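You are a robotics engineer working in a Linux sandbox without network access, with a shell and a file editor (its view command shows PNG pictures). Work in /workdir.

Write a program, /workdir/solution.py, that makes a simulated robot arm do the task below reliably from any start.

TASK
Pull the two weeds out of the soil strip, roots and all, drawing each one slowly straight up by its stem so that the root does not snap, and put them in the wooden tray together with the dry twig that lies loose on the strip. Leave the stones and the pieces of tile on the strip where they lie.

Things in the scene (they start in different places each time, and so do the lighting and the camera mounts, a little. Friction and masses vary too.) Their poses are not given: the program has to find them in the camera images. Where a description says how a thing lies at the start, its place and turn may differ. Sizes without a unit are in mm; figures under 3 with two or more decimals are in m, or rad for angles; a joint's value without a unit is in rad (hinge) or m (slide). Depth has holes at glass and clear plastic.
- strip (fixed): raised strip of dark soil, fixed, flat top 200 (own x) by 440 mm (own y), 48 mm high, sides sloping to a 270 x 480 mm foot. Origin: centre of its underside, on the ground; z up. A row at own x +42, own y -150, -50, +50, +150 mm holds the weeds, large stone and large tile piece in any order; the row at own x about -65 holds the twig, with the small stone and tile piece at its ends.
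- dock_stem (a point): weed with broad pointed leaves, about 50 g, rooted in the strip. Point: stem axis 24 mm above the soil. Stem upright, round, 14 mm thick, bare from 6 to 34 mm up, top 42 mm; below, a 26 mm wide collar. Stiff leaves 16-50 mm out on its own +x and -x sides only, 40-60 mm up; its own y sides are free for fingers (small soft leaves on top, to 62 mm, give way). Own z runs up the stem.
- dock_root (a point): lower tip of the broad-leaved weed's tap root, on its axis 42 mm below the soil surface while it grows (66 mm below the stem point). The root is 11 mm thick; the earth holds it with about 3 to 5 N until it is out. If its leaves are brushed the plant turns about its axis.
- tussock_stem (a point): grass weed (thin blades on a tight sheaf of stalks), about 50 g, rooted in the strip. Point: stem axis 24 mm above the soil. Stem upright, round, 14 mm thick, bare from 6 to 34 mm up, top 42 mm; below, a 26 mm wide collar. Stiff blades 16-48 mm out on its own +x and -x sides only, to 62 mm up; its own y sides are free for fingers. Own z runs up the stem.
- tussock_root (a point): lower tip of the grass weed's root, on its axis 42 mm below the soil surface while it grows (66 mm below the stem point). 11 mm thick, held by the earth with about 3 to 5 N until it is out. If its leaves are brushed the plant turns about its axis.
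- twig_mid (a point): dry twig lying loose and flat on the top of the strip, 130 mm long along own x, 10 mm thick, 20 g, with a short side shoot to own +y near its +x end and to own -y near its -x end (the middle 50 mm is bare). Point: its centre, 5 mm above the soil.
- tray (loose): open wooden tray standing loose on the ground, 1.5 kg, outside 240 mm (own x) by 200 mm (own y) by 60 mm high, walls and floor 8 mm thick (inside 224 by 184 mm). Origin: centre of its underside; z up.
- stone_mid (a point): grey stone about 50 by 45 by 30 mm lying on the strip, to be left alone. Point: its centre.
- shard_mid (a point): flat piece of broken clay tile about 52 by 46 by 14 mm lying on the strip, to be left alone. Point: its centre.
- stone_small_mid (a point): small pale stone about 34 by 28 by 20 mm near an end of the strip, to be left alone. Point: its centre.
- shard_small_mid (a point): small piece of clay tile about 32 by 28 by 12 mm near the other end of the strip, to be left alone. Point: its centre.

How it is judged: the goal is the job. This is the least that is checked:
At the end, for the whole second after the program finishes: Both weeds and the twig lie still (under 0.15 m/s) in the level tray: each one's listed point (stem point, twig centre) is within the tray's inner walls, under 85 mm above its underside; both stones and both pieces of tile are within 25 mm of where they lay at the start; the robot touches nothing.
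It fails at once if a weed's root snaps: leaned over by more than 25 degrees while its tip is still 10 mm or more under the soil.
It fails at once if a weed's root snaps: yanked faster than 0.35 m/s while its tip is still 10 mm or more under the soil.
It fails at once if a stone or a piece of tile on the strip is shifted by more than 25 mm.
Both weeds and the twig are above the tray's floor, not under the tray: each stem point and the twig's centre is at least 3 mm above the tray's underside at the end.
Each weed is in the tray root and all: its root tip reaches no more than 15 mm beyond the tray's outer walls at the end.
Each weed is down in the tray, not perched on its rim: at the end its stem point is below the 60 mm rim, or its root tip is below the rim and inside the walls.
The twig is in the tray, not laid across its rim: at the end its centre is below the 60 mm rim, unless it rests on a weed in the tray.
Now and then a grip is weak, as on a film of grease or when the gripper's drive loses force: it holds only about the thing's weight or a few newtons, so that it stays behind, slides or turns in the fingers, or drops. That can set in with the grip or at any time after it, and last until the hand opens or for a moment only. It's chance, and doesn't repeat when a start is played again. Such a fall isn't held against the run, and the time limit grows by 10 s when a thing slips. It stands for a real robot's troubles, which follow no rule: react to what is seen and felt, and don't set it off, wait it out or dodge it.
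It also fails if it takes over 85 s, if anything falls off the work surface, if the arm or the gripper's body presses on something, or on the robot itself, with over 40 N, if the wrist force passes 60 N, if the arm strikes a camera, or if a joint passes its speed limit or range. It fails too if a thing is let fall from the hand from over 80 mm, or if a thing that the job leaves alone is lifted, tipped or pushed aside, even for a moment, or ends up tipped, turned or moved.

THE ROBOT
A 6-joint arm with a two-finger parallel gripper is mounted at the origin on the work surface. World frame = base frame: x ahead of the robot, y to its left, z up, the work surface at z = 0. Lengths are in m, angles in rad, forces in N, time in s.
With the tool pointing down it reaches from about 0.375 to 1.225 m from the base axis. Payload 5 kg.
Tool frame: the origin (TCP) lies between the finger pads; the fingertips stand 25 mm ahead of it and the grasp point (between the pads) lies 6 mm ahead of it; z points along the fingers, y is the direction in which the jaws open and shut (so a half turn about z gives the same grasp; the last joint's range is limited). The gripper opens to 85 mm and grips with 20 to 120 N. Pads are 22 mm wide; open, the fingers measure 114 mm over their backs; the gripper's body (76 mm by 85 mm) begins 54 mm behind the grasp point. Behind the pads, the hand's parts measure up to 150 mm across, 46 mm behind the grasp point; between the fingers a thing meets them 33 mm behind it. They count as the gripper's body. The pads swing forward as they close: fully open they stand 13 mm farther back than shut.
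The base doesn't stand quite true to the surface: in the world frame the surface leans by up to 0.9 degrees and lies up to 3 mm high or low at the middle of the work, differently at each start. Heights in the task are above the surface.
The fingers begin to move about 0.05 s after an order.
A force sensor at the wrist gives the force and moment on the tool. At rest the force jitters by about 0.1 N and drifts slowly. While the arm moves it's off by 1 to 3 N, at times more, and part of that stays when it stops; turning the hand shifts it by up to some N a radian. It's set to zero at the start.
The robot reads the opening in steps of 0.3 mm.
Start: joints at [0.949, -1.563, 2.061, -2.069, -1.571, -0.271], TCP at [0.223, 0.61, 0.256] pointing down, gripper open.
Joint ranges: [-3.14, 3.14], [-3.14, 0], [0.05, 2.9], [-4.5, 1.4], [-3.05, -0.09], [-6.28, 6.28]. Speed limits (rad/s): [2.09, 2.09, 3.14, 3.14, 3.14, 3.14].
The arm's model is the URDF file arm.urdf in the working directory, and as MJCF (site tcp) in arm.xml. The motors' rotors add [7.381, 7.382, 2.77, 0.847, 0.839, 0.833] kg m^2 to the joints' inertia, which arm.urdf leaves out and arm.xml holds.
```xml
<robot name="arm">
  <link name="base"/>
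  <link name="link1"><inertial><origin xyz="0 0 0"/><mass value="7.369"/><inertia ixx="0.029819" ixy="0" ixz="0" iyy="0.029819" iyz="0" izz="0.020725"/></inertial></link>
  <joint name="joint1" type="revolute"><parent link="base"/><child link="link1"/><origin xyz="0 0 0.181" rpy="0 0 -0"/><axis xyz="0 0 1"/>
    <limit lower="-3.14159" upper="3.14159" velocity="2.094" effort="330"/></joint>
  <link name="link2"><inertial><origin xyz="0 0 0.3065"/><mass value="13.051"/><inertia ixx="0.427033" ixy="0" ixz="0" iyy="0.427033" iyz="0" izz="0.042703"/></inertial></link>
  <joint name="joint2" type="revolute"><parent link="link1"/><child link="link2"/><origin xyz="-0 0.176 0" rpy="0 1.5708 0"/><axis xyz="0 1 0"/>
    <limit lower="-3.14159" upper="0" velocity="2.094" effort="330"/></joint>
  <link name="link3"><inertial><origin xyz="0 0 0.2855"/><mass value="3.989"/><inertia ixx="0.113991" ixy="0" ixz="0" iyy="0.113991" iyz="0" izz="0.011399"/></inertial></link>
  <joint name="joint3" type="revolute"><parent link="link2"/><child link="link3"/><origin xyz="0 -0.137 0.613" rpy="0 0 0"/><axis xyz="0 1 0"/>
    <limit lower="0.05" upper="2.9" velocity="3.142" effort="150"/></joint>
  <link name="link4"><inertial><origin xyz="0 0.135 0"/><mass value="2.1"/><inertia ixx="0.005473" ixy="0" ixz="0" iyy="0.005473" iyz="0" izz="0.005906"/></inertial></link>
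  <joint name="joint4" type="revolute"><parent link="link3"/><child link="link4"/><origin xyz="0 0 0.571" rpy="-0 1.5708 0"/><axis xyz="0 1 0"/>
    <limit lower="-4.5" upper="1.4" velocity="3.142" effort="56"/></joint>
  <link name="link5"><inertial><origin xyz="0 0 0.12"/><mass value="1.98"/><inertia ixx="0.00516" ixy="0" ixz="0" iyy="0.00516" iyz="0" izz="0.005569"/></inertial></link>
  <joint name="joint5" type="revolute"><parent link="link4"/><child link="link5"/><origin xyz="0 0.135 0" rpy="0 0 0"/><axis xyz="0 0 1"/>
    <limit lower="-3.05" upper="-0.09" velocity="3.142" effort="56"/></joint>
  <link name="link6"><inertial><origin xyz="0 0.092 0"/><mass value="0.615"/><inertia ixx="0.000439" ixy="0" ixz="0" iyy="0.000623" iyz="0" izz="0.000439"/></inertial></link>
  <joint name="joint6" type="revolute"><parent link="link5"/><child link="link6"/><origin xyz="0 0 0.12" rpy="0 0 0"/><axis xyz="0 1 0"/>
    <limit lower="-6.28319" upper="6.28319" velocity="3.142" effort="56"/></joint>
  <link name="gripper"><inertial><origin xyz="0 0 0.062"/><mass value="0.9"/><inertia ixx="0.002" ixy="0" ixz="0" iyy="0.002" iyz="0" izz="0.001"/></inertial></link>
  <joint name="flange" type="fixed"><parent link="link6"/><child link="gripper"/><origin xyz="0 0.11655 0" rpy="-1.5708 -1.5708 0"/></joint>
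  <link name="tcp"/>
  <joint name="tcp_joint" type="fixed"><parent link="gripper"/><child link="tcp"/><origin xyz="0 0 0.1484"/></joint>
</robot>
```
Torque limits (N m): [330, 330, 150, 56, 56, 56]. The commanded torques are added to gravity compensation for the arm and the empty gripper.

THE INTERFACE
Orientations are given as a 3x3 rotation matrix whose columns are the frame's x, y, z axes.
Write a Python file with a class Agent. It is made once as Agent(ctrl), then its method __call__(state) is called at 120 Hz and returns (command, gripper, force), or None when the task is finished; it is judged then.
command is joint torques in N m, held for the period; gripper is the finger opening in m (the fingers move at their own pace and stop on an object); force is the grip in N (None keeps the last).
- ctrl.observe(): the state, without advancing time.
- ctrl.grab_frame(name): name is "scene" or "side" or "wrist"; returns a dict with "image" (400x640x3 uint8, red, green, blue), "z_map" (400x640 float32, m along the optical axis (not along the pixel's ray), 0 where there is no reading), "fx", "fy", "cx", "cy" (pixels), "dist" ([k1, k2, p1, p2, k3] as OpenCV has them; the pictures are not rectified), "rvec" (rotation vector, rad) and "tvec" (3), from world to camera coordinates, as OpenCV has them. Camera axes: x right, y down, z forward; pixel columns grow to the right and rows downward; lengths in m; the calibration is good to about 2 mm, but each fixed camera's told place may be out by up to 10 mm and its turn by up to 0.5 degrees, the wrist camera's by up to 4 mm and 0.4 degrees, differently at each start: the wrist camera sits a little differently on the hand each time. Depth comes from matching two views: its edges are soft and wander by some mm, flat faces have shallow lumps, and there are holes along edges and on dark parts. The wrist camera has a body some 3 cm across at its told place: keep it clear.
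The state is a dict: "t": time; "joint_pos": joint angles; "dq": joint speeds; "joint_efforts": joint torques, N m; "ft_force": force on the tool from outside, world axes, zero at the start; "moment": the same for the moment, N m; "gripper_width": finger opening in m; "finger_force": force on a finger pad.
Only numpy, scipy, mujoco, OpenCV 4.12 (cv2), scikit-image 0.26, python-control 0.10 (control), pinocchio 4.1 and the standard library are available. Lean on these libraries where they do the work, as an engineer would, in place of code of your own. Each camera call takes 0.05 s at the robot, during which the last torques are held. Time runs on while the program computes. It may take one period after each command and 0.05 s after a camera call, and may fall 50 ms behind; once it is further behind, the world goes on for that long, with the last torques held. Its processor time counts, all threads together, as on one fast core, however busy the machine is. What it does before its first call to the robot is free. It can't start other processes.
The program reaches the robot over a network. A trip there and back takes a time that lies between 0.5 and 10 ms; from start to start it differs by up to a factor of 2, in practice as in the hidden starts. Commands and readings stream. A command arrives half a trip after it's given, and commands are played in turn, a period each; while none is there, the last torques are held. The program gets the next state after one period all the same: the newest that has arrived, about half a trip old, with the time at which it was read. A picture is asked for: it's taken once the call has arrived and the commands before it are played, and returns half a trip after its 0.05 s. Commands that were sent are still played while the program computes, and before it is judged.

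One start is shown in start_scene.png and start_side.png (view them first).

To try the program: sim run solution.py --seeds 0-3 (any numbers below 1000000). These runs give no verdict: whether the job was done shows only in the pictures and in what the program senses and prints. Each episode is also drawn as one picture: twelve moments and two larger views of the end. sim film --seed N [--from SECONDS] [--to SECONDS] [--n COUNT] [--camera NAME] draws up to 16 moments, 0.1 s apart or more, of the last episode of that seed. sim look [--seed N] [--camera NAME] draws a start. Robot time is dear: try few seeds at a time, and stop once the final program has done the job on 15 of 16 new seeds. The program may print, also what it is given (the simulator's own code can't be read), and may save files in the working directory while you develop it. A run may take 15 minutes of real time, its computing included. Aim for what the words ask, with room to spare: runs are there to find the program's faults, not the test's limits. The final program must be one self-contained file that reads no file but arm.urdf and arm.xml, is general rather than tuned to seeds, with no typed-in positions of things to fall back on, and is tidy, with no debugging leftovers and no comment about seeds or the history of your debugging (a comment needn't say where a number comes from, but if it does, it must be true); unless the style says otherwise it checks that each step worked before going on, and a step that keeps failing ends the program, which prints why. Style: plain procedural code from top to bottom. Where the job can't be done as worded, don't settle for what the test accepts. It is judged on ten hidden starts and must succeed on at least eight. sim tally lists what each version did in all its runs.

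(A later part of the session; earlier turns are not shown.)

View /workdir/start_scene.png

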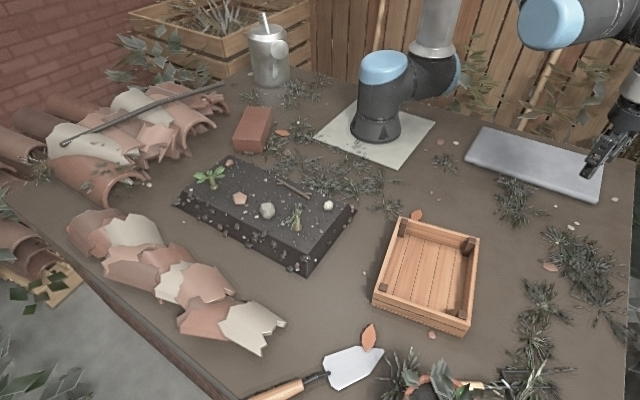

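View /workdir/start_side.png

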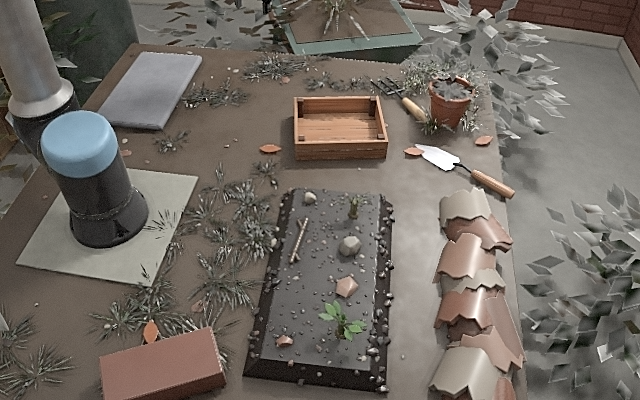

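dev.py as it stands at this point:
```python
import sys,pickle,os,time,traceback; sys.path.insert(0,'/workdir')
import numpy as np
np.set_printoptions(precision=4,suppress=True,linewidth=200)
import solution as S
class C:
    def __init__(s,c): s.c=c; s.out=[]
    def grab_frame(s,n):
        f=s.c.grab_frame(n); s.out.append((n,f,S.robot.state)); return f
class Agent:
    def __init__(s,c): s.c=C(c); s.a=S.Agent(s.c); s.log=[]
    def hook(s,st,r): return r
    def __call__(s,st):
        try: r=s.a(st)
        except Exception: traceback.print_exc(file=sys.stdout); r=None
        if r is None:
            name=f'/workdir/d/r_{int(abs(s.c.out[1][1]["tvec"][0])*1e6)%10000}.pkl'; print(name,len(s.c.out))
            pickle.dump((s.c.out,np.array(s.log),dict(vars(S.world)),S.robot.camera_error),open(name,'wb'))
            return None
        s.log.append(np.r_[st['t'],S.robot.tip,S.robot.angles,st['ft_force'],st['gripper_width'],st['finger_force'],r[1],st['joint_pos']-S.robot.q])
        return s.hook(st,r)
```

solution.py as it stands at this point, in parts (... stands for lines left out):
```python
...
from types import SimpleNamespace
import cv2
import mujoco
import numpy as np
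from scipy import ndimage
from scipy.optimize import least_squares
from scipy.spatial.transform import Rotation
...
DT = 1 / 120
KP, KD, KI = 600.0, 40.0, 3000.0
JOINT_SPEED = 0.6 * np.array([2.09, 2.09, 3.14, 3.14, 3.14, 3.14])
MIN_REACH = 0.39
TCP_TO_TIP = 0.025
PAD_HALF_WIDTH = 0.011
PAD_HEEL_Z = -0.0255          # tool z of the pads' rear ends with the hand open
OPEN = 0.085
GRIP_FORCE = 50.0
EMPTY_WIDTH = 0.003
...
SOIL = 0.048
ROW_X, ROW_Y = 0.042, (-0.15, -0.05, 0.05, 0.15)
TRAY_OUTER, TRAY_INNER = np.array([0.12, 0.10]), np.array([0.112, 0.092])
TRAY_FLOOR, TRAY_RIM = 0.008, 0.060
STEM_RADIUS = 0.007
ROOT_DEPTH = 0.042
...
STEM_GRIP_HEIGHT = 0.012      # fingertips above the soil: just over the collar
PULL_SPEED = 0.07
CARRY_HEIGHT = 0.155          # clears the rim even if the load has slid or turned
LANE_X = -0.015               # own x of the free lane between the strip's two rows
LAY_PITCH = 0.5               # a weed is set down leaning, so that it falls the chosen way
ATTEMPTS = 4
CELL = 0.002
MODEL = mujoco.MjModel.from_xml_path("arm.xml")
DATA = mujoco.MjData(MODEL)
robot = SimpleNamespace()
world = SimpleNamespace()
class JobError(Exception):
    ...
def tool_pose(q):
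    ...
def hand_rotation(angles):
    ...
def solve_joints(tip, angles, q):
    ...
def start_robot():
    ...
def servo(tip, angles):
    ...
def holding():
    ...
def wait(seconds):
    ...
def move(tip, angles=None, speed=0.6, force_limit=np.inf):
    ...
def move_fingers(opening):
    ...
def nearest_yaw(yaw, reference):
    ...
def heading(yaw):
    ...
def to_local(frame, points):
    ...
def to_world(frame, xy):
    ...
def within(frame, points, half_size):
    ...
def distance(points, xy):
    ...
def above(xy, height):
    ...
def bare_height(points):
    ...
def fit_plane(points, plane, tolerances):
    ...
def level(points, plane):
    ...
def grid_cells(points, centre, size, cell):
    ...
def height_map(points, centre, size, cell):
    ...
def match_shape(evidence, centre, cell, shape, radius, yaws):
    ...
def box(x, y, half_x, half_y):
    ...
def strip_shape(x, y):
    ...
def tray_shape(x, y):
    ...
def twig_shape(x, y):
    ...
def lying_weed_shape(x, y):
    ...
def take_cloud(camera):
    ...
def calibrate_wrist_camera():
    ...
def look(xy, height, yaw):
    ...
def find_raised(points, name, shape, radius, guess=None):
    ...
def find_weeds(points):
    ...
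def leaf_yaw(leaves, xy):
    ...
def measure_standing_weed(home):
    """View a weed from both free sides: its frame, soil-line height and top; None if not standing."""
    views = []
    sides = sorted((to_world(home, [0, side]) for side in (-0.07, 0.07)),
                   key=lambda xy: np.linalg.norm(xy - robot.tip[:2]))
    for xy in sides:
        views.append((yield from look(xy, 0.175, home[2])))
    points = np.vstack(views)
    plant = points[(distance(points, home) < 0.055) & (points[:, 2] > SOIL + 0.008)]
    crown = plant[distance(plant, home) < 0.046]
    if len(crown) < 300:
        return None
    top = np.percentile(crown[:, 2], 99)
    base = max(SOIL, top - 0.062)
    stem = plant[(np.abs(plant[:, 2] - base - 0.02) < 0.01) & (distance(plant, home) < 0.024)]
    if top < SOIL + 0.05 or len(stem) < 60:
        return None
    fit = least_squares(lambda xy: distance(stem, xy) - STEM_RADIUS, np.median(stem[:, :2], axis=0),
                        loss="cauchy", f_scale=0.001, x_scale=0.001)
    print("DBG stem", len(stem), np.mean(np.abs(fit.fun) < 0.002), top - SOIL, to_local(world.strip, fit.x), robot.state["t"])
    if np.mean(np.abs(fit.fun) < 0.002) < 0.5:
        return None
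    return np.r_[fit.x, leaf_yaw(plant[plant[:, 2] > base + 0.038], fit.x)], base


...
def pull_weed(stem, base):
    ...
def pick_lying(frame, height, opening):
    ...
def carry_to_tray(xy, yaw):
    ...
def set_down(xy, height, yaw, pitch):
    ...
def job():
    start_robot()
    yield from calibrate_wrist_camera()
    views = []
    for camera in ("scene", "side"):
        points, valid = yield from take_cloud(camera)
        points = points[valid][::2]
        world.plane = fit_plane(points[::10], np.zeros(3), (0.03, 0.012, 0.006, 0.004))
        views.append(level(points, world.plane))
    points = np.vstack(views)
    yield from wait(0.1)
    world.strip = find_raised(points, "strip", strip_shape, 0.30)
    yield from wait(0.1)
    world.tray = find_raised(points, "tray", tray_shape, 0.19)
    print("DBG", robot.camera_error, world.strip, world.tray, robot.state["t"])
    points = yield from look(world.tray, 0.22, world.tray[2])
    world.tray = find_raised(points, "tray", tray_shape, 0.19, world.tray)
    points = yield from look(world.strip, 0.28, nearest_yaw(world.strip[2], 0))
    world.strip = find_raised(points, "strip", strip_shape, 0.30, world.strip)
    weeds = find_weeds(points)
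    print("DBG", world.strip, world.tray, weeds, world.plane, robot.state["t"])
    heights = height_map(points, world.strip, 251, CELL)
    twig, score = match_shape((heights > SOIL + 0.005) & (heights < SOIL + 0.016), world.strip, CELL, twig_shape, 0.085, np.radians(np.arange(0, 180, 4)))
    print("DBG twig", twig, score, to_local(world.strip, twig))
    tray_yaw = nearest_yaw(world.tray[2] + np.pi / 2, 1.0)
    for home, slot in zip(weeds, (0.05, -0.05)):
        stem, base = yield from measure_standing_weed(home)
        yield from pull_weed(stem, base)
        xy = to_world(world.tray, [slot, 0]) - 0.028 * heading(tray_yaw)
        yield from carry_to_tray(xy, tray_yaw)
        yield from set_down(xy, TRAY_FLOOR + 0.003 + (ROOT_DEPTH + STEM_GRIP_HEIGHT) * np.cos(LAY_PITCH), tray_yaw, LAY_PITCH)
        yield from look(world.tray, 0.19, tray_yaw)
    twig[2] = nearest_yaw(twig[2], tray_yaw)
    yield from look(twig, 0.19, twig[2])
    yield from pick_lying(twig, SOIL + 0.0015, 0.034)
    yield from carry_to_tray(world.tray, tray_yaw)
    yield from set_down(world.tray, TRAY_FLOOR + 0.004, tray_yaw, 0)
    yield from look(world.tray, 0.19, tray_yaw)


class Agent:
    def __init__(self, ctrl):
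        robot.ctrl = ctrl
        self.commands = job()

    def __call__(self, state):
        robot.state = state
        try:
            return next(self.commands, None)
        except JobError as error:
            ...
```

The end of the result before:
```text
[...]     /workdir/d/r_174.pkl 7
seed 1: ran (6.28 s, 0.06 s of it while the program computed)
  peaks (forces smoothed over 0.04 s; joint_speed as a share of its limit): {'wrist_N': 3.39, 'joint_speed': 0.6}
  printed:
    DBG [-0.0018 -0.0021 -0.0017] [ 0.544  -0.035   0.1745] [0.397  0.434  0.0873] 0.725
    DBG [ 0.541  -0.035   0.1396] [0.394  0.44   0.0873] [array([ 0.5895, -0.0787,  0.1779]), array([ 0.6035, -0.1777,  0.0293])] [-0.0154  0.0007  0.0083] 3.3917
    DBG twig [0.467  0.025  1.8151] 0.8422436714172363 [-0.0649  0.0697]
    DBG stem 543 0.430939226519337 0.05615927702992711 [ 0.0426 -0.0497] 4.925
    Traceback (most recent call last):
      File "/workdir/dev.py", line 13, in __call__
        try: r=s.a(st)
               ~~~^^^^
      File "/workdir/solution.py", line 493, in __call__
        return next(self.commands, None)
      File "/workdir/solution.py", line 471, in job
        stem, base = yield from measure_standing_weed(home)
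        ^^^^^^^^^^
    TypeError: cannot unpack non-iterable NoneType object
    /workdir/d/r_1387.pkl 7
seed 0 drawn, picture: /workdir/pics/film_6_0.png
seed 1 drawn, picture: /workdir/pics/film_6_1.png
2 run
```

```bash
cd /workdir; cat > rp.py <<'E'
import pickle,numpy as np,cv2,solution as S,u
np.set_printoptions(precision=4,suppress=True,linewidth=200)
def load(n):
    out,log,w,ce=pickle.load(open(f'd/r_{n}.pkl','rb')); vars(S.world).update(w); S.robot.camera_error=ce; return out,log
def cl(o):
    _,f,st=o; P,v=u.cloud(f); tcp,R=S.tool_pose(st['joint_pos']); tip=tcp+.025*R[:,2]
    hand=v&(P[...,2]>tip[2]-.005); v&=cv2.dilate(hand.astype(np.uint8),np.ones((11,11),np.uint8))==0
    p=P[v]-R@S.robot.camera_error; s=p[::20].copy(); s[:,2]-=S.bare_height(s)
    S.world.plane=S.fit_plane(s,S.world.plane,(.012,.005,.002,.001)); return S.level(p,S.world.plane),f['image'][v]
E
python3 -c "
from rp import *
rows=[]
for n,home in ((174,[ 0.6125,  0.0437, -0.8443]),(1387,[ 0.5895, -0.0787,  0.1779])):
    out,log=load(n);home=np.array(home);im=np.zeros((500,1800,3),np.uint8)
    for i,c in((5,(0,255,0)),(6,(0,128,255))):
        p,_=cl(out[i]);p=p[S.distance(p,home)<.06];l=S.to_local(home,p)*1000;z=(p[:,2]-S.SOIL)*1000
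        m=(z>10)&(z<30)&(abs(l)<24).all(1);im[(l[m,0]*10+250).astype(int),(l[m,1]*10+250).astype(int)]=c
        m=(z>-3)&(z<70)&(abs(l[:,0])<8)&(abs(l[:,1])<40);im[(480-z[m]*6).astype(int),(l[m,1]*6+750).astype(int)]=c
        m=(z>-3)&(z<70);im[(480-z[m]*6).astype(int),(l[m,0]*6+1400).astype(int)]=c
    rows.append(cv2.dilate(im,np.ones((2,2))))
    rows.append(np.hstack([out[5][1]['image'],out[6][1]['image'],np.zeros((400,520,3),np.uint8)])[...,::-1])
cv2.imwrite('m.png',np.vstack(rows))
"
```

View /workdir/m.png

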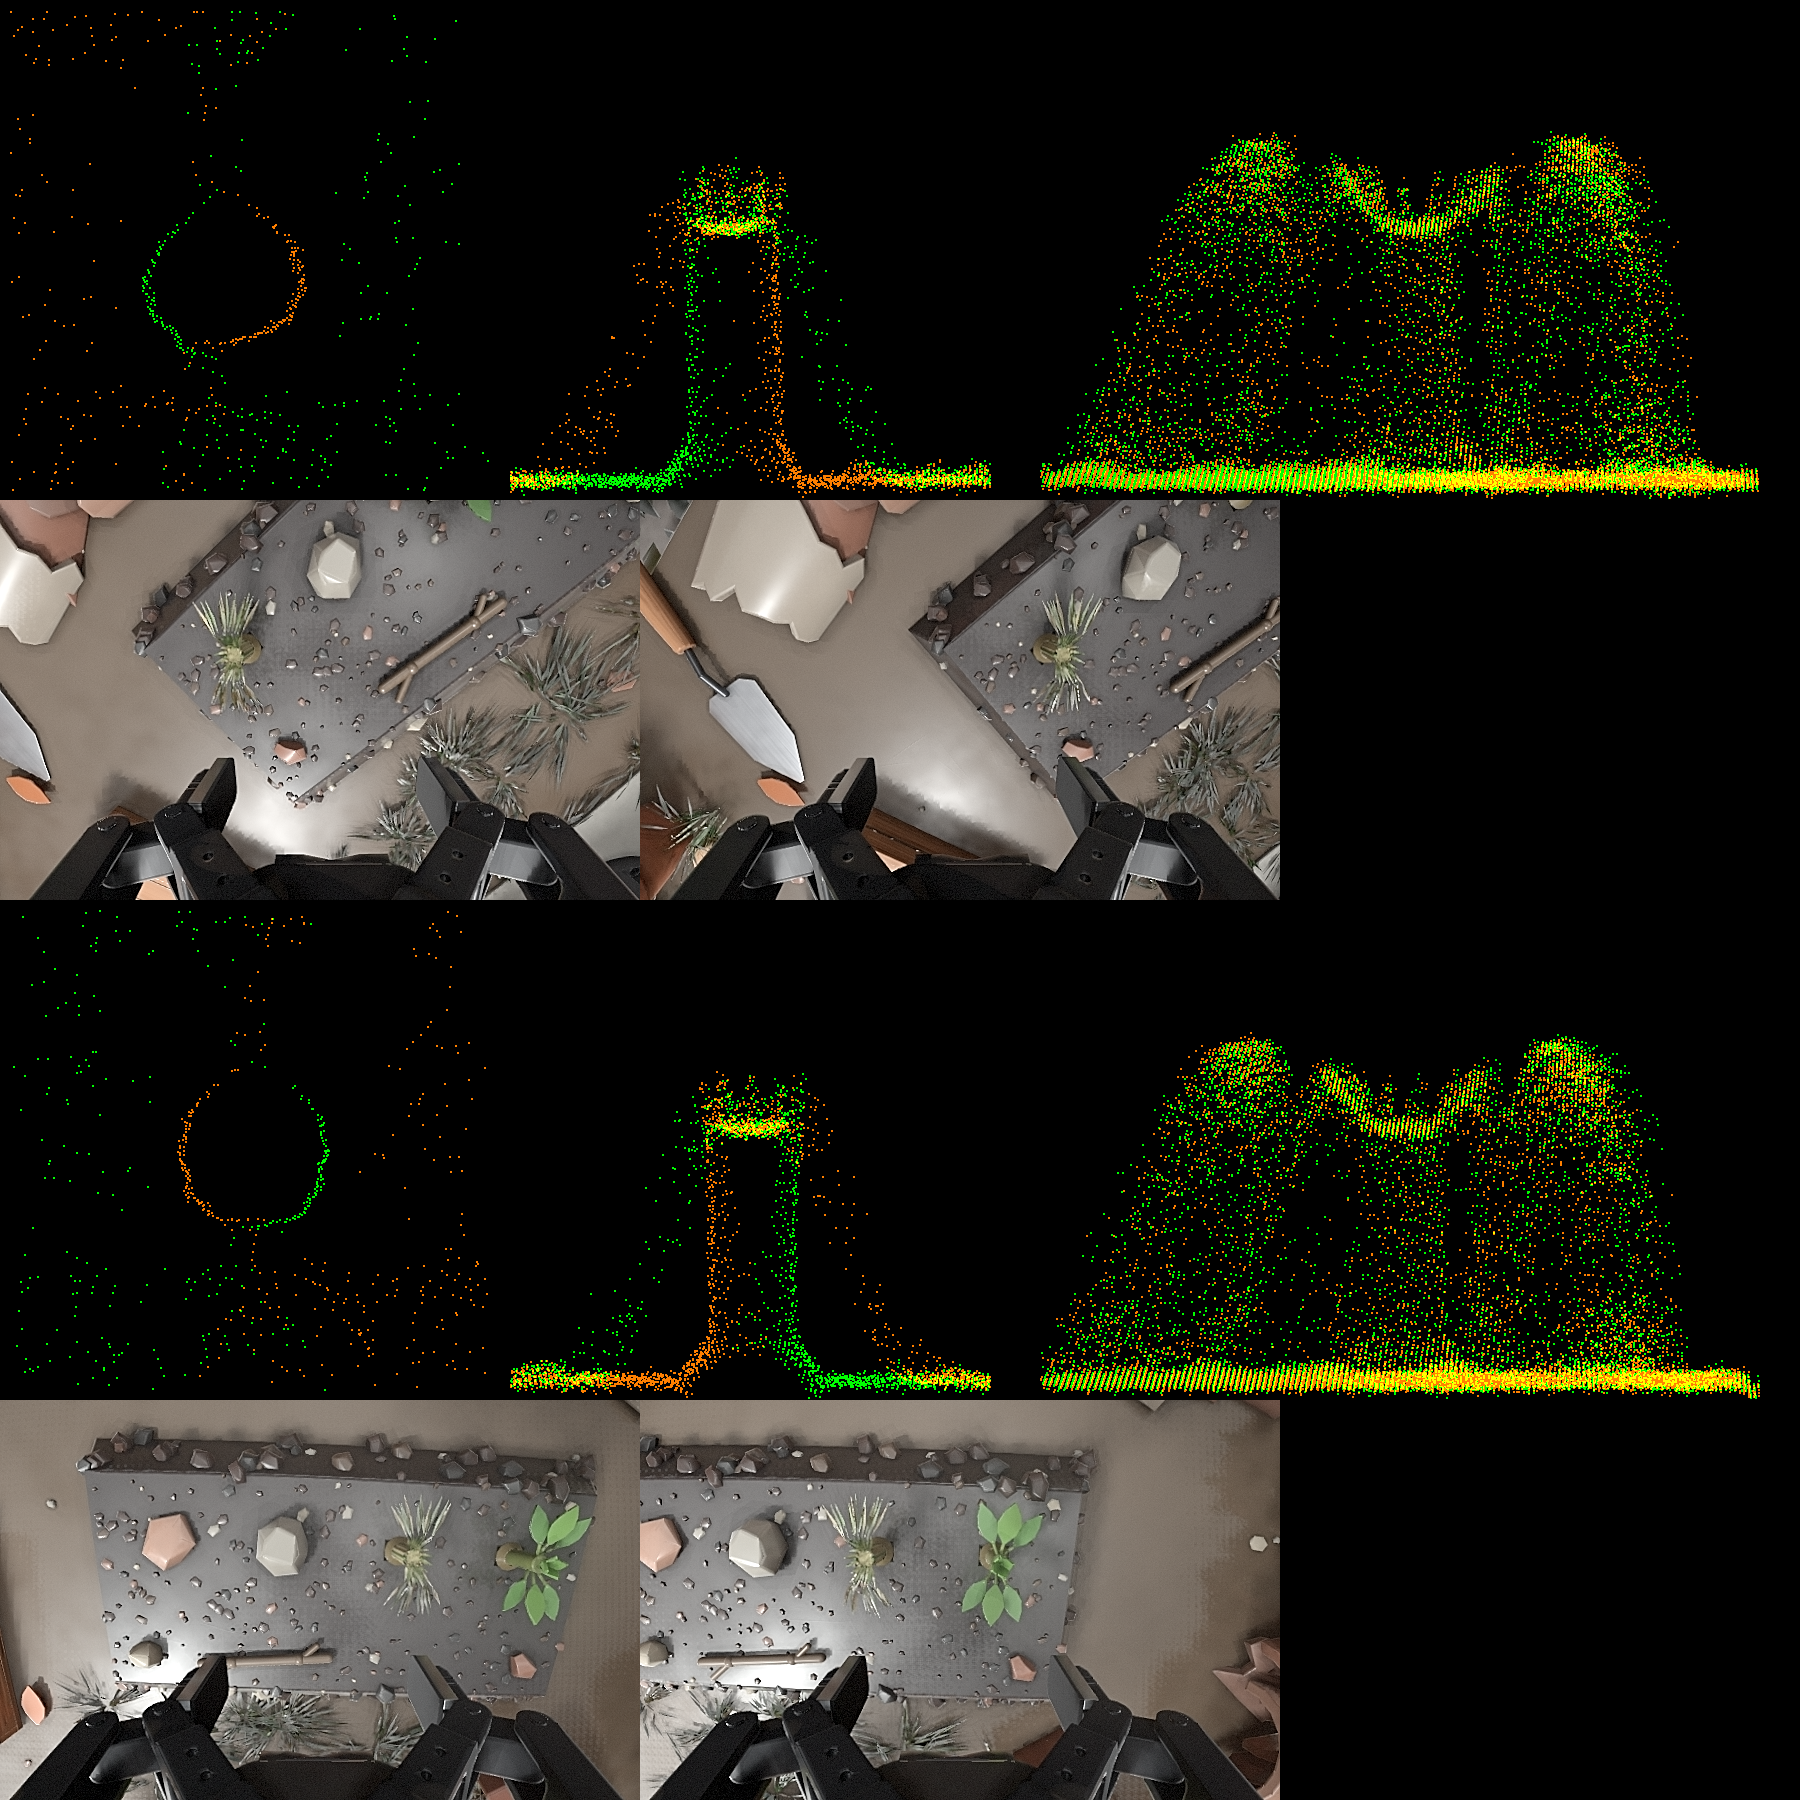

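```bash
cd /workdir; python3 - <<'E'
s=open('solution.py').read()
s=s.replace("if np.mean(np.abs(fit.fun) < 0.002) < 0.5:","if np.sum(np.abs(fit.fun) < 0.0015) < 80:")
s=s.replace("np.mean(np.abs(fit.fun) < 0.002), top","np.sum(np.abs(fit.fun) < 0.0015), top")
s=s.replace("(-0.07, 0.07)","(-0.085, 0.085)")
s=s.replace("""    yield from look(world.tray, 0.19, tray_yaw)


class""","""    yield from look(world.tray, 0.19, tray_yaw)
    xy = to_world(world.strip, [LANE_X, 0])
    yield from look(xy, 0.175, tray_yaw)
    yield from move_fingers(0)
    yield from move(above(xy, SOIL + 0.008))
    yield from wait(0.3)
    f0 = robot.force
    while robot.force[2] - f0[2] < 4 and robot.tip[2] > above(xy, SOIL - 0.008)[2]:
        yield from servo(robot.tip - [0, 0, 0.008 * DT], robot.angles)
    print("DBG touch", tool_pose(robot.state["joint_pos"])[0][2] - TCP_TO_TIP - above(xy, SOIL)[2])
    yield from move(above(xy, 0.15))


class""")
open('solution.py','w').write(s)
E
sim run dev.py --seeds 0-2
```

```text
seed 0: ran (48.97 s, 0.05 s of it while the program computed)
  peaks (forces smoothed over 0.04 s; joint_speed as a share of its limit): {'wrist_N': 8.35, 'joint_speed': 0.6}
  printed:
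    DBG [-0.0024  0.0019 -0.0019] [ 0.544  -0.105  -0.1745] [0.481  0.378  0.1745] 0.725
    DBG [ 0.55   -0.099  -0.1396] [0.481 0.381 0.192] [array([ 0.6125,  0.0437, -0.8443]), array([ 0.5846, -0.1544,  0.201 ])] [-0.0013  0.0144  0.0028] 3.5583
    DBG twig [ 0.488  -0.075   1.3963] 0.8649337291717529 [-0.0647  0.0151]
    DBG stem 617 295 0.05644584212516289 [0.0424 0.146 ] 5.5
    DBG grip 0.012596 [ 0.4713 -1.7507 -0.473 ] 48.63962531089783
    DBG down True 0.012596 [-0.4733 -0.057  -0.878 ] 15.0583
    DBG stem 534 295 0.05750070496430991 [ 0.0401 -0.0541] 19.6
    DBG grip 0.012328 [ 0.5142 -0.5477  0.0587] 48.64879667758942
    DBG down True 0.012328 [-0.3351  0.4989 -0.7289] 28.8417
    DBG grip 0.007504 [-0.2328  0.2064  2.627 ] 48.95950376987457
    DBG down True 0.007504 [-0.4478  0.5331 -0.0352] 40.625
    DBG touch 0.0002957159617476557
    /workdir/d/r_174.pkl 14
seed 1: ran (47.91 s, 0.05 s of it while the program computed)
  peaks (forces smoothed over 0.04 s; joint_speed as a share of its limit): {'wrist_N': 9.73, 'joint_speed': 0.6}
  printed:
    DBG [-0.0018 -0.0021 -0.0017] [ 0.544  -0.035   0.1745] [0.397  0.434  0.0873] 0.725
    DBG [ 0.541  -0.035   0.1396] [0.394  0.44   0.0873] [array([ 0.5895, -0.0787,  0.1779]), array([ 0.6035, -0.1777,  0.0293])] [-0.0154  0.0007  0.0083] 3.3917
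    DBG twig [0.467  0.025  1.8151] 0.8422436714172363 [-0.0649  0.0697]
    DBG stem 590 296 0.05626429037709649 [ 0.0423 -0.0491] 4.9833
    DBG grip 0.012328 [-0.0542 -0.6925  0.3864] 48.64863038063049
    DBG down True 0.012328 [ 0.2942  0.7597 -0.744 ] 14.0667
    DBG stem 534 276 0.05734609379745843 [ 0.0418 -0.1491] 18.8917
    DBG grip 0.012328 [-0.3537 -1.1902  0.2226] 48.649168610572815
    DBG down True 0.012328 [ 0.5134  0.1688 -0.3294] 28.475
    DBG grip 0.007504 [0.0213 0.2572 2.8701] 48.96158516407013
    DBG down False 0.007504 [0.3495 0.6529 3.1361] 39.5417
    DBG touch -0.00027901748739668497
    /workdir/d/r_1387.pkl 14
seed 2: ran (48.58 s, 0.05 s of it while the program computed)
  peaks (forces smoothed over 0.04 s; joint_speed as a share of its limit): {'wrist_N': 9.21, 'joint_speed': 0.59}
  printed:
    DBG [-0.0032  0.001  -0.0003] [ 0.558  -0.077   0.0873] [0.509  0.357  0.3491] 0.725
    DBG [ 0.552  -0.086   0.1047] [0.512  0.354  0.3491] [array([ 0.5781,  0.0676, -0.3247]), array([ 0.6094, -0.2308,  0.4757])] [ 0.002   0.0075 -0.0025] 3.525
    DBG twig [ 0.49   -0.084   1.6755] 0.8483206033706665 [-0.0615  0.0085]
    DBG stem 583 285 0.05627298083034585 [0.0426 0.1507] 5.2083
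    DBG grip 0.012328 [-0.5913  0.0943  0.5751] 48.643099665641785
    DBG down True 0.012328 [ 0.1175  0.1231 -0.258 ] 14.4833
    DBG stem 515 289 0.057350887887597596 [ 0.0417 -0.1493] 19.2333
    DBG grip 0.012328 [-0.0371  0.494   0.0419] 48.64432990550995
    DBG down True 0.012328 [ 0.3516 -0.2355 -0.3043] 28.7833
    DBG grip 0.007504 [-0.5467  0.0394  2.7397] 48.96595537662506
    DBG down True 0.007504 [ 0.1808 -0.5261 -0.1184] 40.2917
    DBG touch -7.935036918228083e-05
    /workdir/d/r_5899.pkl 14
seed 0 drawn, picture: /workdir/pics/film_9_0.png
seed 1 drawn, picture: /workdir/pics/film_9_1.png
seed 2 drawn, picture: /workdir/pics/film_9_2.png
3 run
```

View /workdir/pics/film_9_0.png

```bash
cd /workdir; python3 -c "
from rp import *
rows=[]
for n in (174,1387,5899):
    out,log=load(n)
    rows.append(np.hstack([out[i][1]['image'][:330,100:540,::-1] for i in (7,10,12)]))
    hs=[]
    for i in (7,10,12):
        p,_=cl(out[i]);H=S.height_map(p,S.world.tray,165,.002)
        im=cv2.applyColorMap((H*255/.08).clip(0,255).astype(np.uint8),cv2.COLORMAP_TURBO).repeat(2,0).repeat(2,1)
        hs.append(np.pad(im,((0,0),(55,55),(0,0))))
    rows.append(np.hstack(hs))
cv2.imwrite('m.png',np.vstack(rows))
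for r in log[600:1800:12]: print(r[:12])
"
```

View /workdir/m.png

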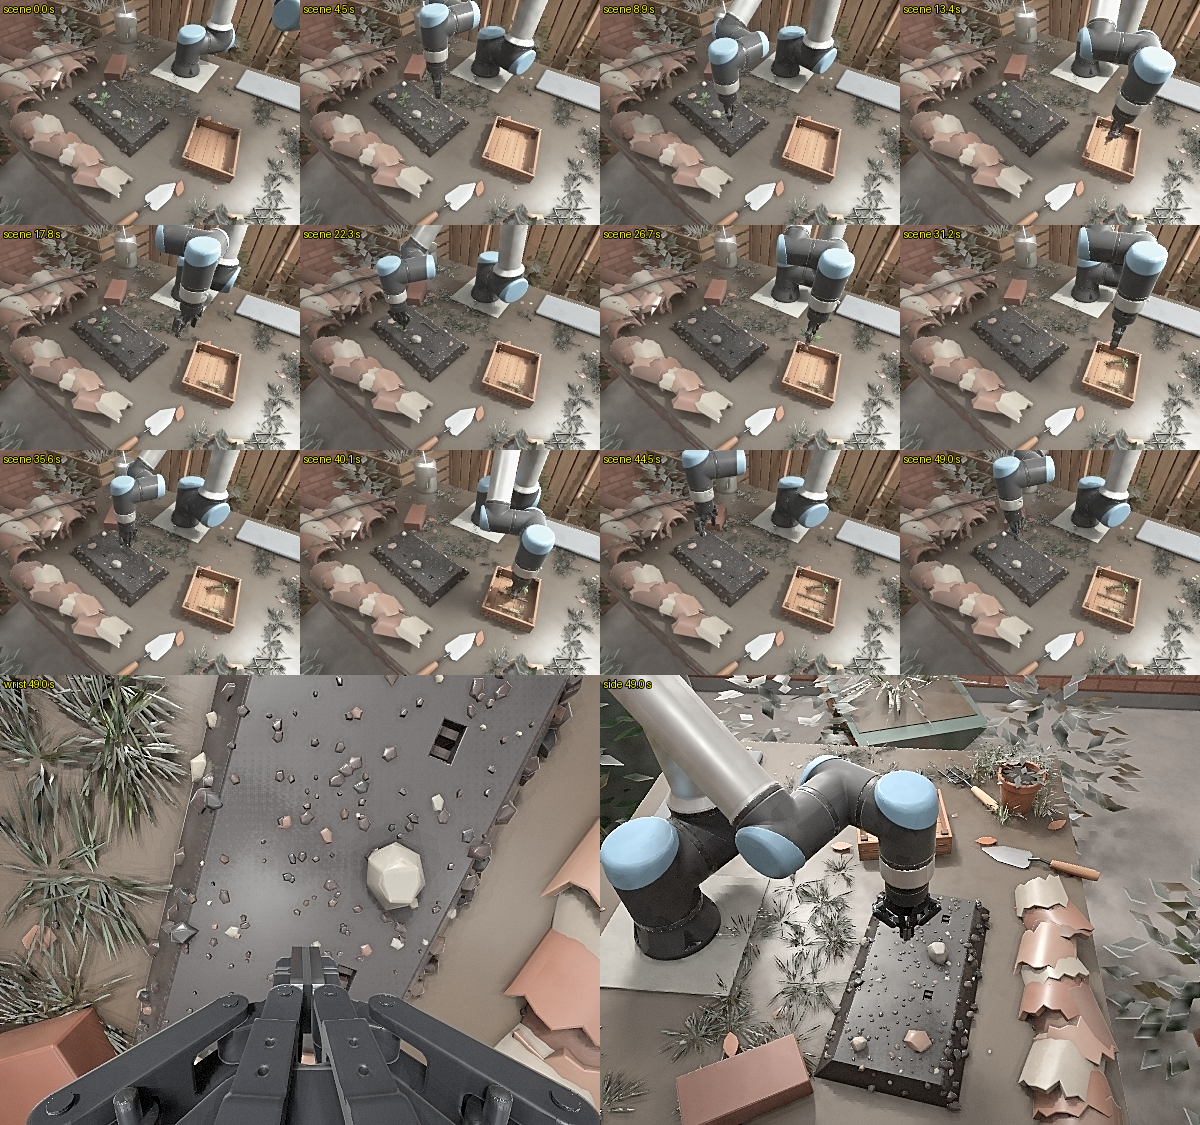

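```text
[ 5.4083  0.5711  0.1438  0.1666 -0.3215  0.     -1.4978  4.0923  1.3659  0.0729  0.      0.036 ]
[ 5.5083  0.5742  0.1128  0.1507 -0.3154  0.     -2.3336  0.1064 -0.1833  0.0587  0.      0.036 ]
[ 5.6083  0.5772  0.0827  0.1352 -0.3095  0.     -0.4729 -2.0172 -0.9786  0.0434  0.      0.036 ]
[ 5.7083  0.5786  0.069   0.1282 -0.3068  0.      0.811  -3.307  -1.0822  0.0359  0.      0.036 ]
[ 5.8083  0.5786  0.0683  0.1278 -0.3067  0.     -0.1942 -0.1354  0.3059  0.0359  0.      0.036 ]
[ 5.9083  0.5786  0.0683  0.1278 -0.3067  0.     -0.033  -0.1886  0.39    0.0359  0.      0.036 ]
[ 6.0083  0.5786  0.0683  0.1278 -0.3067  0.     -0.3177 -0.3061  0.4266  0.0359  0.      0.036 ]
[ 6.1083  0.5786  0.0683  0.127  -0.3067  0.     -0.2245 -0.1479  0.5562  0.0359  0.      0.036 ]
[ 6.2083  0.5786  0.0683  0.1237 -0.3067  0.     -0.2719 -0.2639  0.5357  0.0359  0.      0.036 ]
[ 6.3083  0.5786  0.0683  0.117  -0.3067  0.     -0.1057 -0.1059  0.1712  0.0359  0.      0.036 ]
[ 6.4083  0.5786  0.0683  0.1073 -0.3067  0.     -0.523  -0.4533 -0.0298  0.0359  0.      0.036 ]
[ 6.5083  0.5786  0.0683  0.0958 -0.3067  0.     -0.286  -0.6231  0.4527  0.0359  0.      0.036 ]
[ 6.6083  0.5786  0.0683  0.084  -0.3067  0.     -0.3891 -0.6046 -1.1283  0.0359  0.      0.036 ]
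[ 6.7083  0.5786  0.0683  0.0735 -0.3067  0.      0.8825 -0.1784 -1.2655  0.0359  0.      0.036 ]
[ 6.8083  0.5786  0.0683  0.0658 -0.3067  0.      0.8821 -0.2218  0.2551  0.0359  0.      0.036 ]
[ 6.9083  0.5786  0.0683  0.0613 -0.3067  0.     -0.5274 -0.0096 -0.2931  0.0359  0.      0.036 ]
[ 7.0083  0.5786  0.0683  0.0599 -0.3067  0.     -0.1878 -0.1934  0.0691  0.0359  0.      0.036 ]
[ 7.1083  0.5786  0.0683  0.0598 -0.3067  0.     -0.3102 -0.3465  0.3384  0.0359  0.      0.    ]
[ 7.2083  0.5786  0.0683  0.0598 -0.3067  0.     -0.1914 -0.2923  0.3263  0.0239  0.      0.    ]
[ 7.3083  0.5786  0.0683  0.0598 -0.3067  0.     -0.4485  0.1764  0.8916  0.0123 48.6522  0.    ]
[ 7.4083  0.5786  0.0683  0.0598 -0.3067  0.     -0.6754  0.3132  0.4169  0.0123 48.6426  0.    ]
[ 7.5083  0.5786  0.0683  0.0599 -0.3067  0.      0.0392  0.2211 -1.4138  0.0123 48.6416  0.    ]
[ 7.6083  0.5786  0.0683  0.0604 -0.3067  0.      0.0766  0.1729 -0.8478  0.0123 48.6515  0.    ]
[ 7.7083  0.5786  0.0683  0.0615 -0.3067  0.     -0.5303 -0.0203 -2.0252  0.0123 48.6549  0.    ]
[ 7.8083  0.5786  0.0683  0.0634 -0.3067  0.     -0.5784  0.0197 -1.7843  0.0123 48.6555  0.    ]
[ 7.9083  0.5786  0.0683  0.066  -0.3067  0.     -0.5755 -0.2258 -1.7947  0.0123 48.6575  0.    ]
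[ 8.0083  0.5786  0.0683  0.0695 -0.3067  0.     -0.0028  0.0098 -1.2546  0.0123 48.6602  0.    ]
[ 8.1083  0.5786  0.0683  0.0739 -0.3067  0.      0.3591  0.0151 -0.9418  0.0123 48.6637  0.    ]
[ 8.2083  0.5786  0.0683  0.079  -0.3067  0.     -0.5035  0.0571 -2.0923  0.0123 48.6648  0.    ]
[ 8.3083  0.5786  0.0683  0.0847 -0.3067  0.     -0.2706  0.432  -2.2366  0.0123 48.6693  0.    ]
[ 8.4083  0.5786  0.0683  0.091  -0.3067  0.      0.5564 -0.3236 -0.3539  0.0123 48.6899  0.    ]
[ 8.5083  0.5786  0.0683  0.0977 -0.3067  0.     -0.3463 -0.5887 -0.9987  0.0123 48.6899  0.    ]
[ 8.6083  0.5786  0.0683  0.1047 -0.3067  0.      0.0796 -0.6859 -1.142   0.0123 48.6896  0.    ]
[ 8.7083  0.5786  0.0683  0.1117 -0.3067  0.      0.0237 -0.379  -1.4066  0.0123 48.6905  0.    ]
[ 8.8083  0.5786  0.0683  0.1186 -0.3067  0.      0.2216 -1.0902 -0.2157  0.0123 48.6902  0.    ]
[ 8.9083  0.5786  0.0683  0.1252 -0.3067  0.     -0.2536 -0.4696 -0.4867  0.0123 48.6907  0.    ]
[ 9.0083  0.5786  0.0683  0.1313 -0.3067  0.     -0.9296 -0.1761 -0.1532  0.0123 48.6906  0.    ]
[ 9.1083  0.5786  0.0683  0.137  -0.3067  0.     -0.4688 -0.2164 -0.4452  0.0123 48.6905  0.    ]
[ 9.2083  0.5786  0.0683  0.1419 -0.3067  0.      0.0837 -0.3897 -1.2033  0.0123 48.6903  0.    ]
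[ 9.3083  0.5786  0.0683  0.146  -0.3067  0.      0.0874 -0.2839 -0.407   0.0123 48.6906  0.    ]
[ 9.4083  0.5786  0.0683  0.1493 -0.3067  0.     -0.379  -0.0936 -0.2225  0.0123 48.6906  0.    ]
[ 9.5083  0.5786  0.0683  0.1517 -0.3067  0.     -0.3312 -0.826  -0.4575  0.0123 48.6903  0.    ]
[ 9.6083  0.5786  0.0683  0.1534 -0.3067  0.     -0.2653 -0.3416 -0.2332  0.0123 48.6904  0.    ]
[ 9.7083  0.5786  0.0683  0.1543 -0.3067  0.      0.0383 -0.5958 -0.212   0.0123 48.6902  0.    ]
[ 9.8083  0.5786  0.0683  0.1547 -0.3067  0.     -0.2782 -0.112  -0.5098  0.0123 48.6907  0.    ]
[ 9.9083  0.5786  0.0683  0.1548 -0.3067  0.     -0.3033 -0.3799 -0.3904  0.0123 48.6907  0.    ]
[10.0083  0.5733  0.0677  0.1548 -0.3067  0.      2.9222  0.6313  0.3679  0.0123 48.6902  0.    ]
[10.1083  0.55    0.0653  0.1547 -0.3067  0.      0.6936 -0.9348 -0.4641  0.0123 48.6908  0.    ]
[10.2083  0.5266  0.0628  0.1547 -0.3067  0.     -3.867  -0.9007 -0.4338  0.0123 48.6907  0.    ]
[10.3083  0.5213  0.0623  0.1547 -0.3067  0.     -0.2889 -0.2541 -0.5269  0.0123 48.6918  0.    ]
[10.4083  0.5205  0.0702  0.1548 -0.3067  0.      0.1964 -4.2742 -0.3245  0.0123 48.6938  0.    ]
[10.5083  0.5177  0.0967  0.1549 -0.3067  0.      0.1837 -0.5775 -0.0633  0.0123 48.694   0.    ]
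[10.6083  0.5149  0.1233  0.1551 -0.3067  0.     -0.2127  2.6106 -1.0289  0.0123 48.6945  0.    ]
[10.7083  0.5141  0.1312  0.1552 -0.3067  0.      0.3675  1.7098 -0.3971  0.0123 48.6949  0.    ]
[10.8083  0.5141  0.1314  0.1552 -0.3044  0.      0.0284 -0.4147 -0.387   0.0123 48.6949  0.    ]
[10.9083  0.5146  0.1331  0.1552 -0.2876  0.     -0.0968 -1.3266 -0.1898  0.0123 48.6949  0.    ]
[11.0083  0.5156  0.1371  0.1552 -0.245   0.     -0.0924 -1.303   0.0691  0.0123 48.6961  0.    ]
[11.1083  0.5174  0.1443  0.1553 -0.1702  0.     -1.7056 -0.5567  0.2752  0.0123 48.6978  0.    ]
[11.2083  0.5201  0.1548  0.1554 -0.0606  0.      0.0138 -1.4337  0.5675  0.0123 48.7024  0.    ]
[11.3083  0.5236  0.1686  0.1555  0.0825  0.     -1.0824 -1.4204 -0.0576  0.0123 48.7106  0.    ]
[11.4083  0.5278  0.1851  0.1556  0.255   0.      0.4774 -1.5369  0.6325  0.0123 48.725   0.    ]
[11.5083  0.5326  0.2039  0.1558  0.4508  0.     -0.2207 -0.1543 -0.6707  0.0123 48.7501  0.    ]
[11.6083  0.5378  0.2241  0.1559  0.6619  0.     -0.3818 -0.0799 -1.2206  0.0123 48.7801  0.    ]
[11.7083  0.5431  0.245   0.1561  0.8791  0.      0.0524  0.591  -0.0917  0.0123 48.7764  0.    ]
[11.8083  0.5483  0.2655  0.1562  1.0933  0.      0.3848 -0.8761  0.7628  0.0123 48.7408  0.    ]
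[11.9083  0.5533  0.2849  0.1564  1.2951  0.      0.5607  0.0748  0.083   0.0123 48.733   0.    ]
[12.0083  0.5577  0.3022  0.1565  1.4762  0.     -0.3388 -0.1133  0.31    0.0123 48.7311  0.    ]
[12.1083  0.5615  0.317   0.1566  1.6297  0.     -0.0008  0.4809 -1.0458  0.0123 48.7302  0.    ]
[12.2083  0.5644  0.3286  0.1567  1.7507  0.      1.1413 -0.6782 -0.423   0.0123 48.7298  0.    ]
[12.3083  0.5665  0.3368  0.1568  1.837   0.      0.6797  0.0431 -0.5506  0.0123 48.7292  0.    ]
[12.4083  0.5678  0.3419  0.1568  1.8899  0.     -0.0571  0.5196 -0.2545  0.0123 48.7292  0.    ]
[12.5083  0.5684  0.3443  0.1568  1.9143  0.      0.4068 -0.4823 -0.4954  0.0123 48.7291  0.    ]
[12.6083  0.5686  0.3448  0.1568  1.9198  0.     -0.0844 -0.4576 -0.8261  0.0123 48.7291  0.    ]
[12.7083  0.5686  0.3448  0.1559  1.9199  0.0083  0.6688 -1.9977  1.3588  0.0123 48.7363  0.    ]
[12.8083  0.5686  0.3448  0.1479  1.9199  0.0788  0.5724 -1.2457  2.6341  0.0123 48.7649  0.    ]
[12.9083  0.5686  0.3448  0.1323  1.9199  0.2171 -0.3339  0.0214  0.4985  0.0123 48.7671  0.    ]
[13.0083  0.5686  0.3448  0.115   1.9199  0.3696 -0.2434  1.5201 -1.5628  0.0123 48.7213  0.    ]
[13.1083  0.5686  0.3448  0.1034  1.9199  0.4721  0.154   1.6529 -2.5681  0.0123 48.7083  0.    ]
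[13.2083  0.5686  0.3448  0.1002  1.9199  0.4999 -0.4157  0.5265 -1.5758  0.0123 48.7094  0.    ]
[13.3083  0.5686  0.3448  0.1001  1.9199  0.5    -0.113   0.0601 -0.2555  0.0123 48.7093  0.    ]
[13.4083  0.5686  0.3448  0.0992  1.9199  0.5    -0.1409 -0.2367 -0.3321  0.0123 48.7096  0.    ]
[13.5083  0.5686  0.3448  0.097   1.9199  0.5    -0.1108  0.2288  0.2257  0.0123 48.7096  0.    ]
[13.6083  0.5686  0.3448  0.0933  1.9199  0.5    -0.065  -0.4753 -0.2296  0.0123 48.7094  0.    ]
[13.7083  0.5686  0.3448  0.0884  1.9199  0.5    -0.417  -0.3986 -0.43    0.0123 48.7095  0.    ]
[13.8083  0.5686  0.3448  0.0827  1.9199  0.5     0.0751 -0.3179  0.0244  0.0123 48.7095  0.    ]
[13.9083  0.5686  0.3448  0.0767  1.9199  0.5    -0.0342  0.0262 -0.4522  0.0123 48.7096  0.    ]
[14.0083  0.5686  0.3448  0.0711  1.9199  0.5    -0.5452 -0.7222 -0.573   0.0123 48.71    0.    ]
[14.1083  0.5686  0.3448  0.0664  1.9199  0.5     0.803  -0.1288 -0.3876  0.0123 48.7093  0.    ]
[14.2083  0.5686  0.3448  0.063   1.9199  0.5    -0.1817  0.0484 -0.6174  0.0123 48.7094  0.    ]
[14.3083  0.5686  0.3448  0.061   1.9199  0.5     0.438   0.4649 -0.6392  0.0123 48.7095  0.    ]
[14.4083  0.5686  0.3448  0.0603  1.9199  0.5     0.3072 -0.0031 -0.1238  0.0123 48.7096  0.    ]
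[14.5083  0.5686  0.3448  0.0602  1.9199  0.5     0.0397  0.1764 -0.3185  0.0123 48.7095  0.045 ]
[14.6083  0.5686  0.3448  0.0602  1.9199  0.5    -0.1204  1.2219 -0.0943  0.022   0.3236  0.045 ]
[14.7083  0.5686  0.3448  0.0602  1.9199  0.5     0.3135  0.3428  0.1885  0.037   0.0014  0.045 ]
[14.8083  0.5686  0.3448  0.0602  1.9199  0.5     0.2746  0.2282 -0.1177  0.045   0.0051  0.045 ]
[14.9083  0.5686  0.3448  0.0602  1.9199  0.5     0.0145  0.1255  0.2045  0.045   0.0059  0.045 ]
[15.0083  0.5686  0.3448  0.0602  1.9199  0.5     0.2163  0.2477  0.1289  0.045   0.      0.045 ]
[15.1083  0.5685  0.3448  0.0603  1.9199  0.5    -0.0944  0.1001 -0.4958  0.045   0.      0.045 ]
[15.2083  0.5677  0.3473  0.0651  1.9199  0.5     0.8431  0.065  -2.2052  0.045   0.0061  0.045 ]
[15.3083  0.5651  0.3542  0.0786  1.9199  0.5    -0.1604 -0.4041 -0.041   0.045   0.      0.045 ]
```

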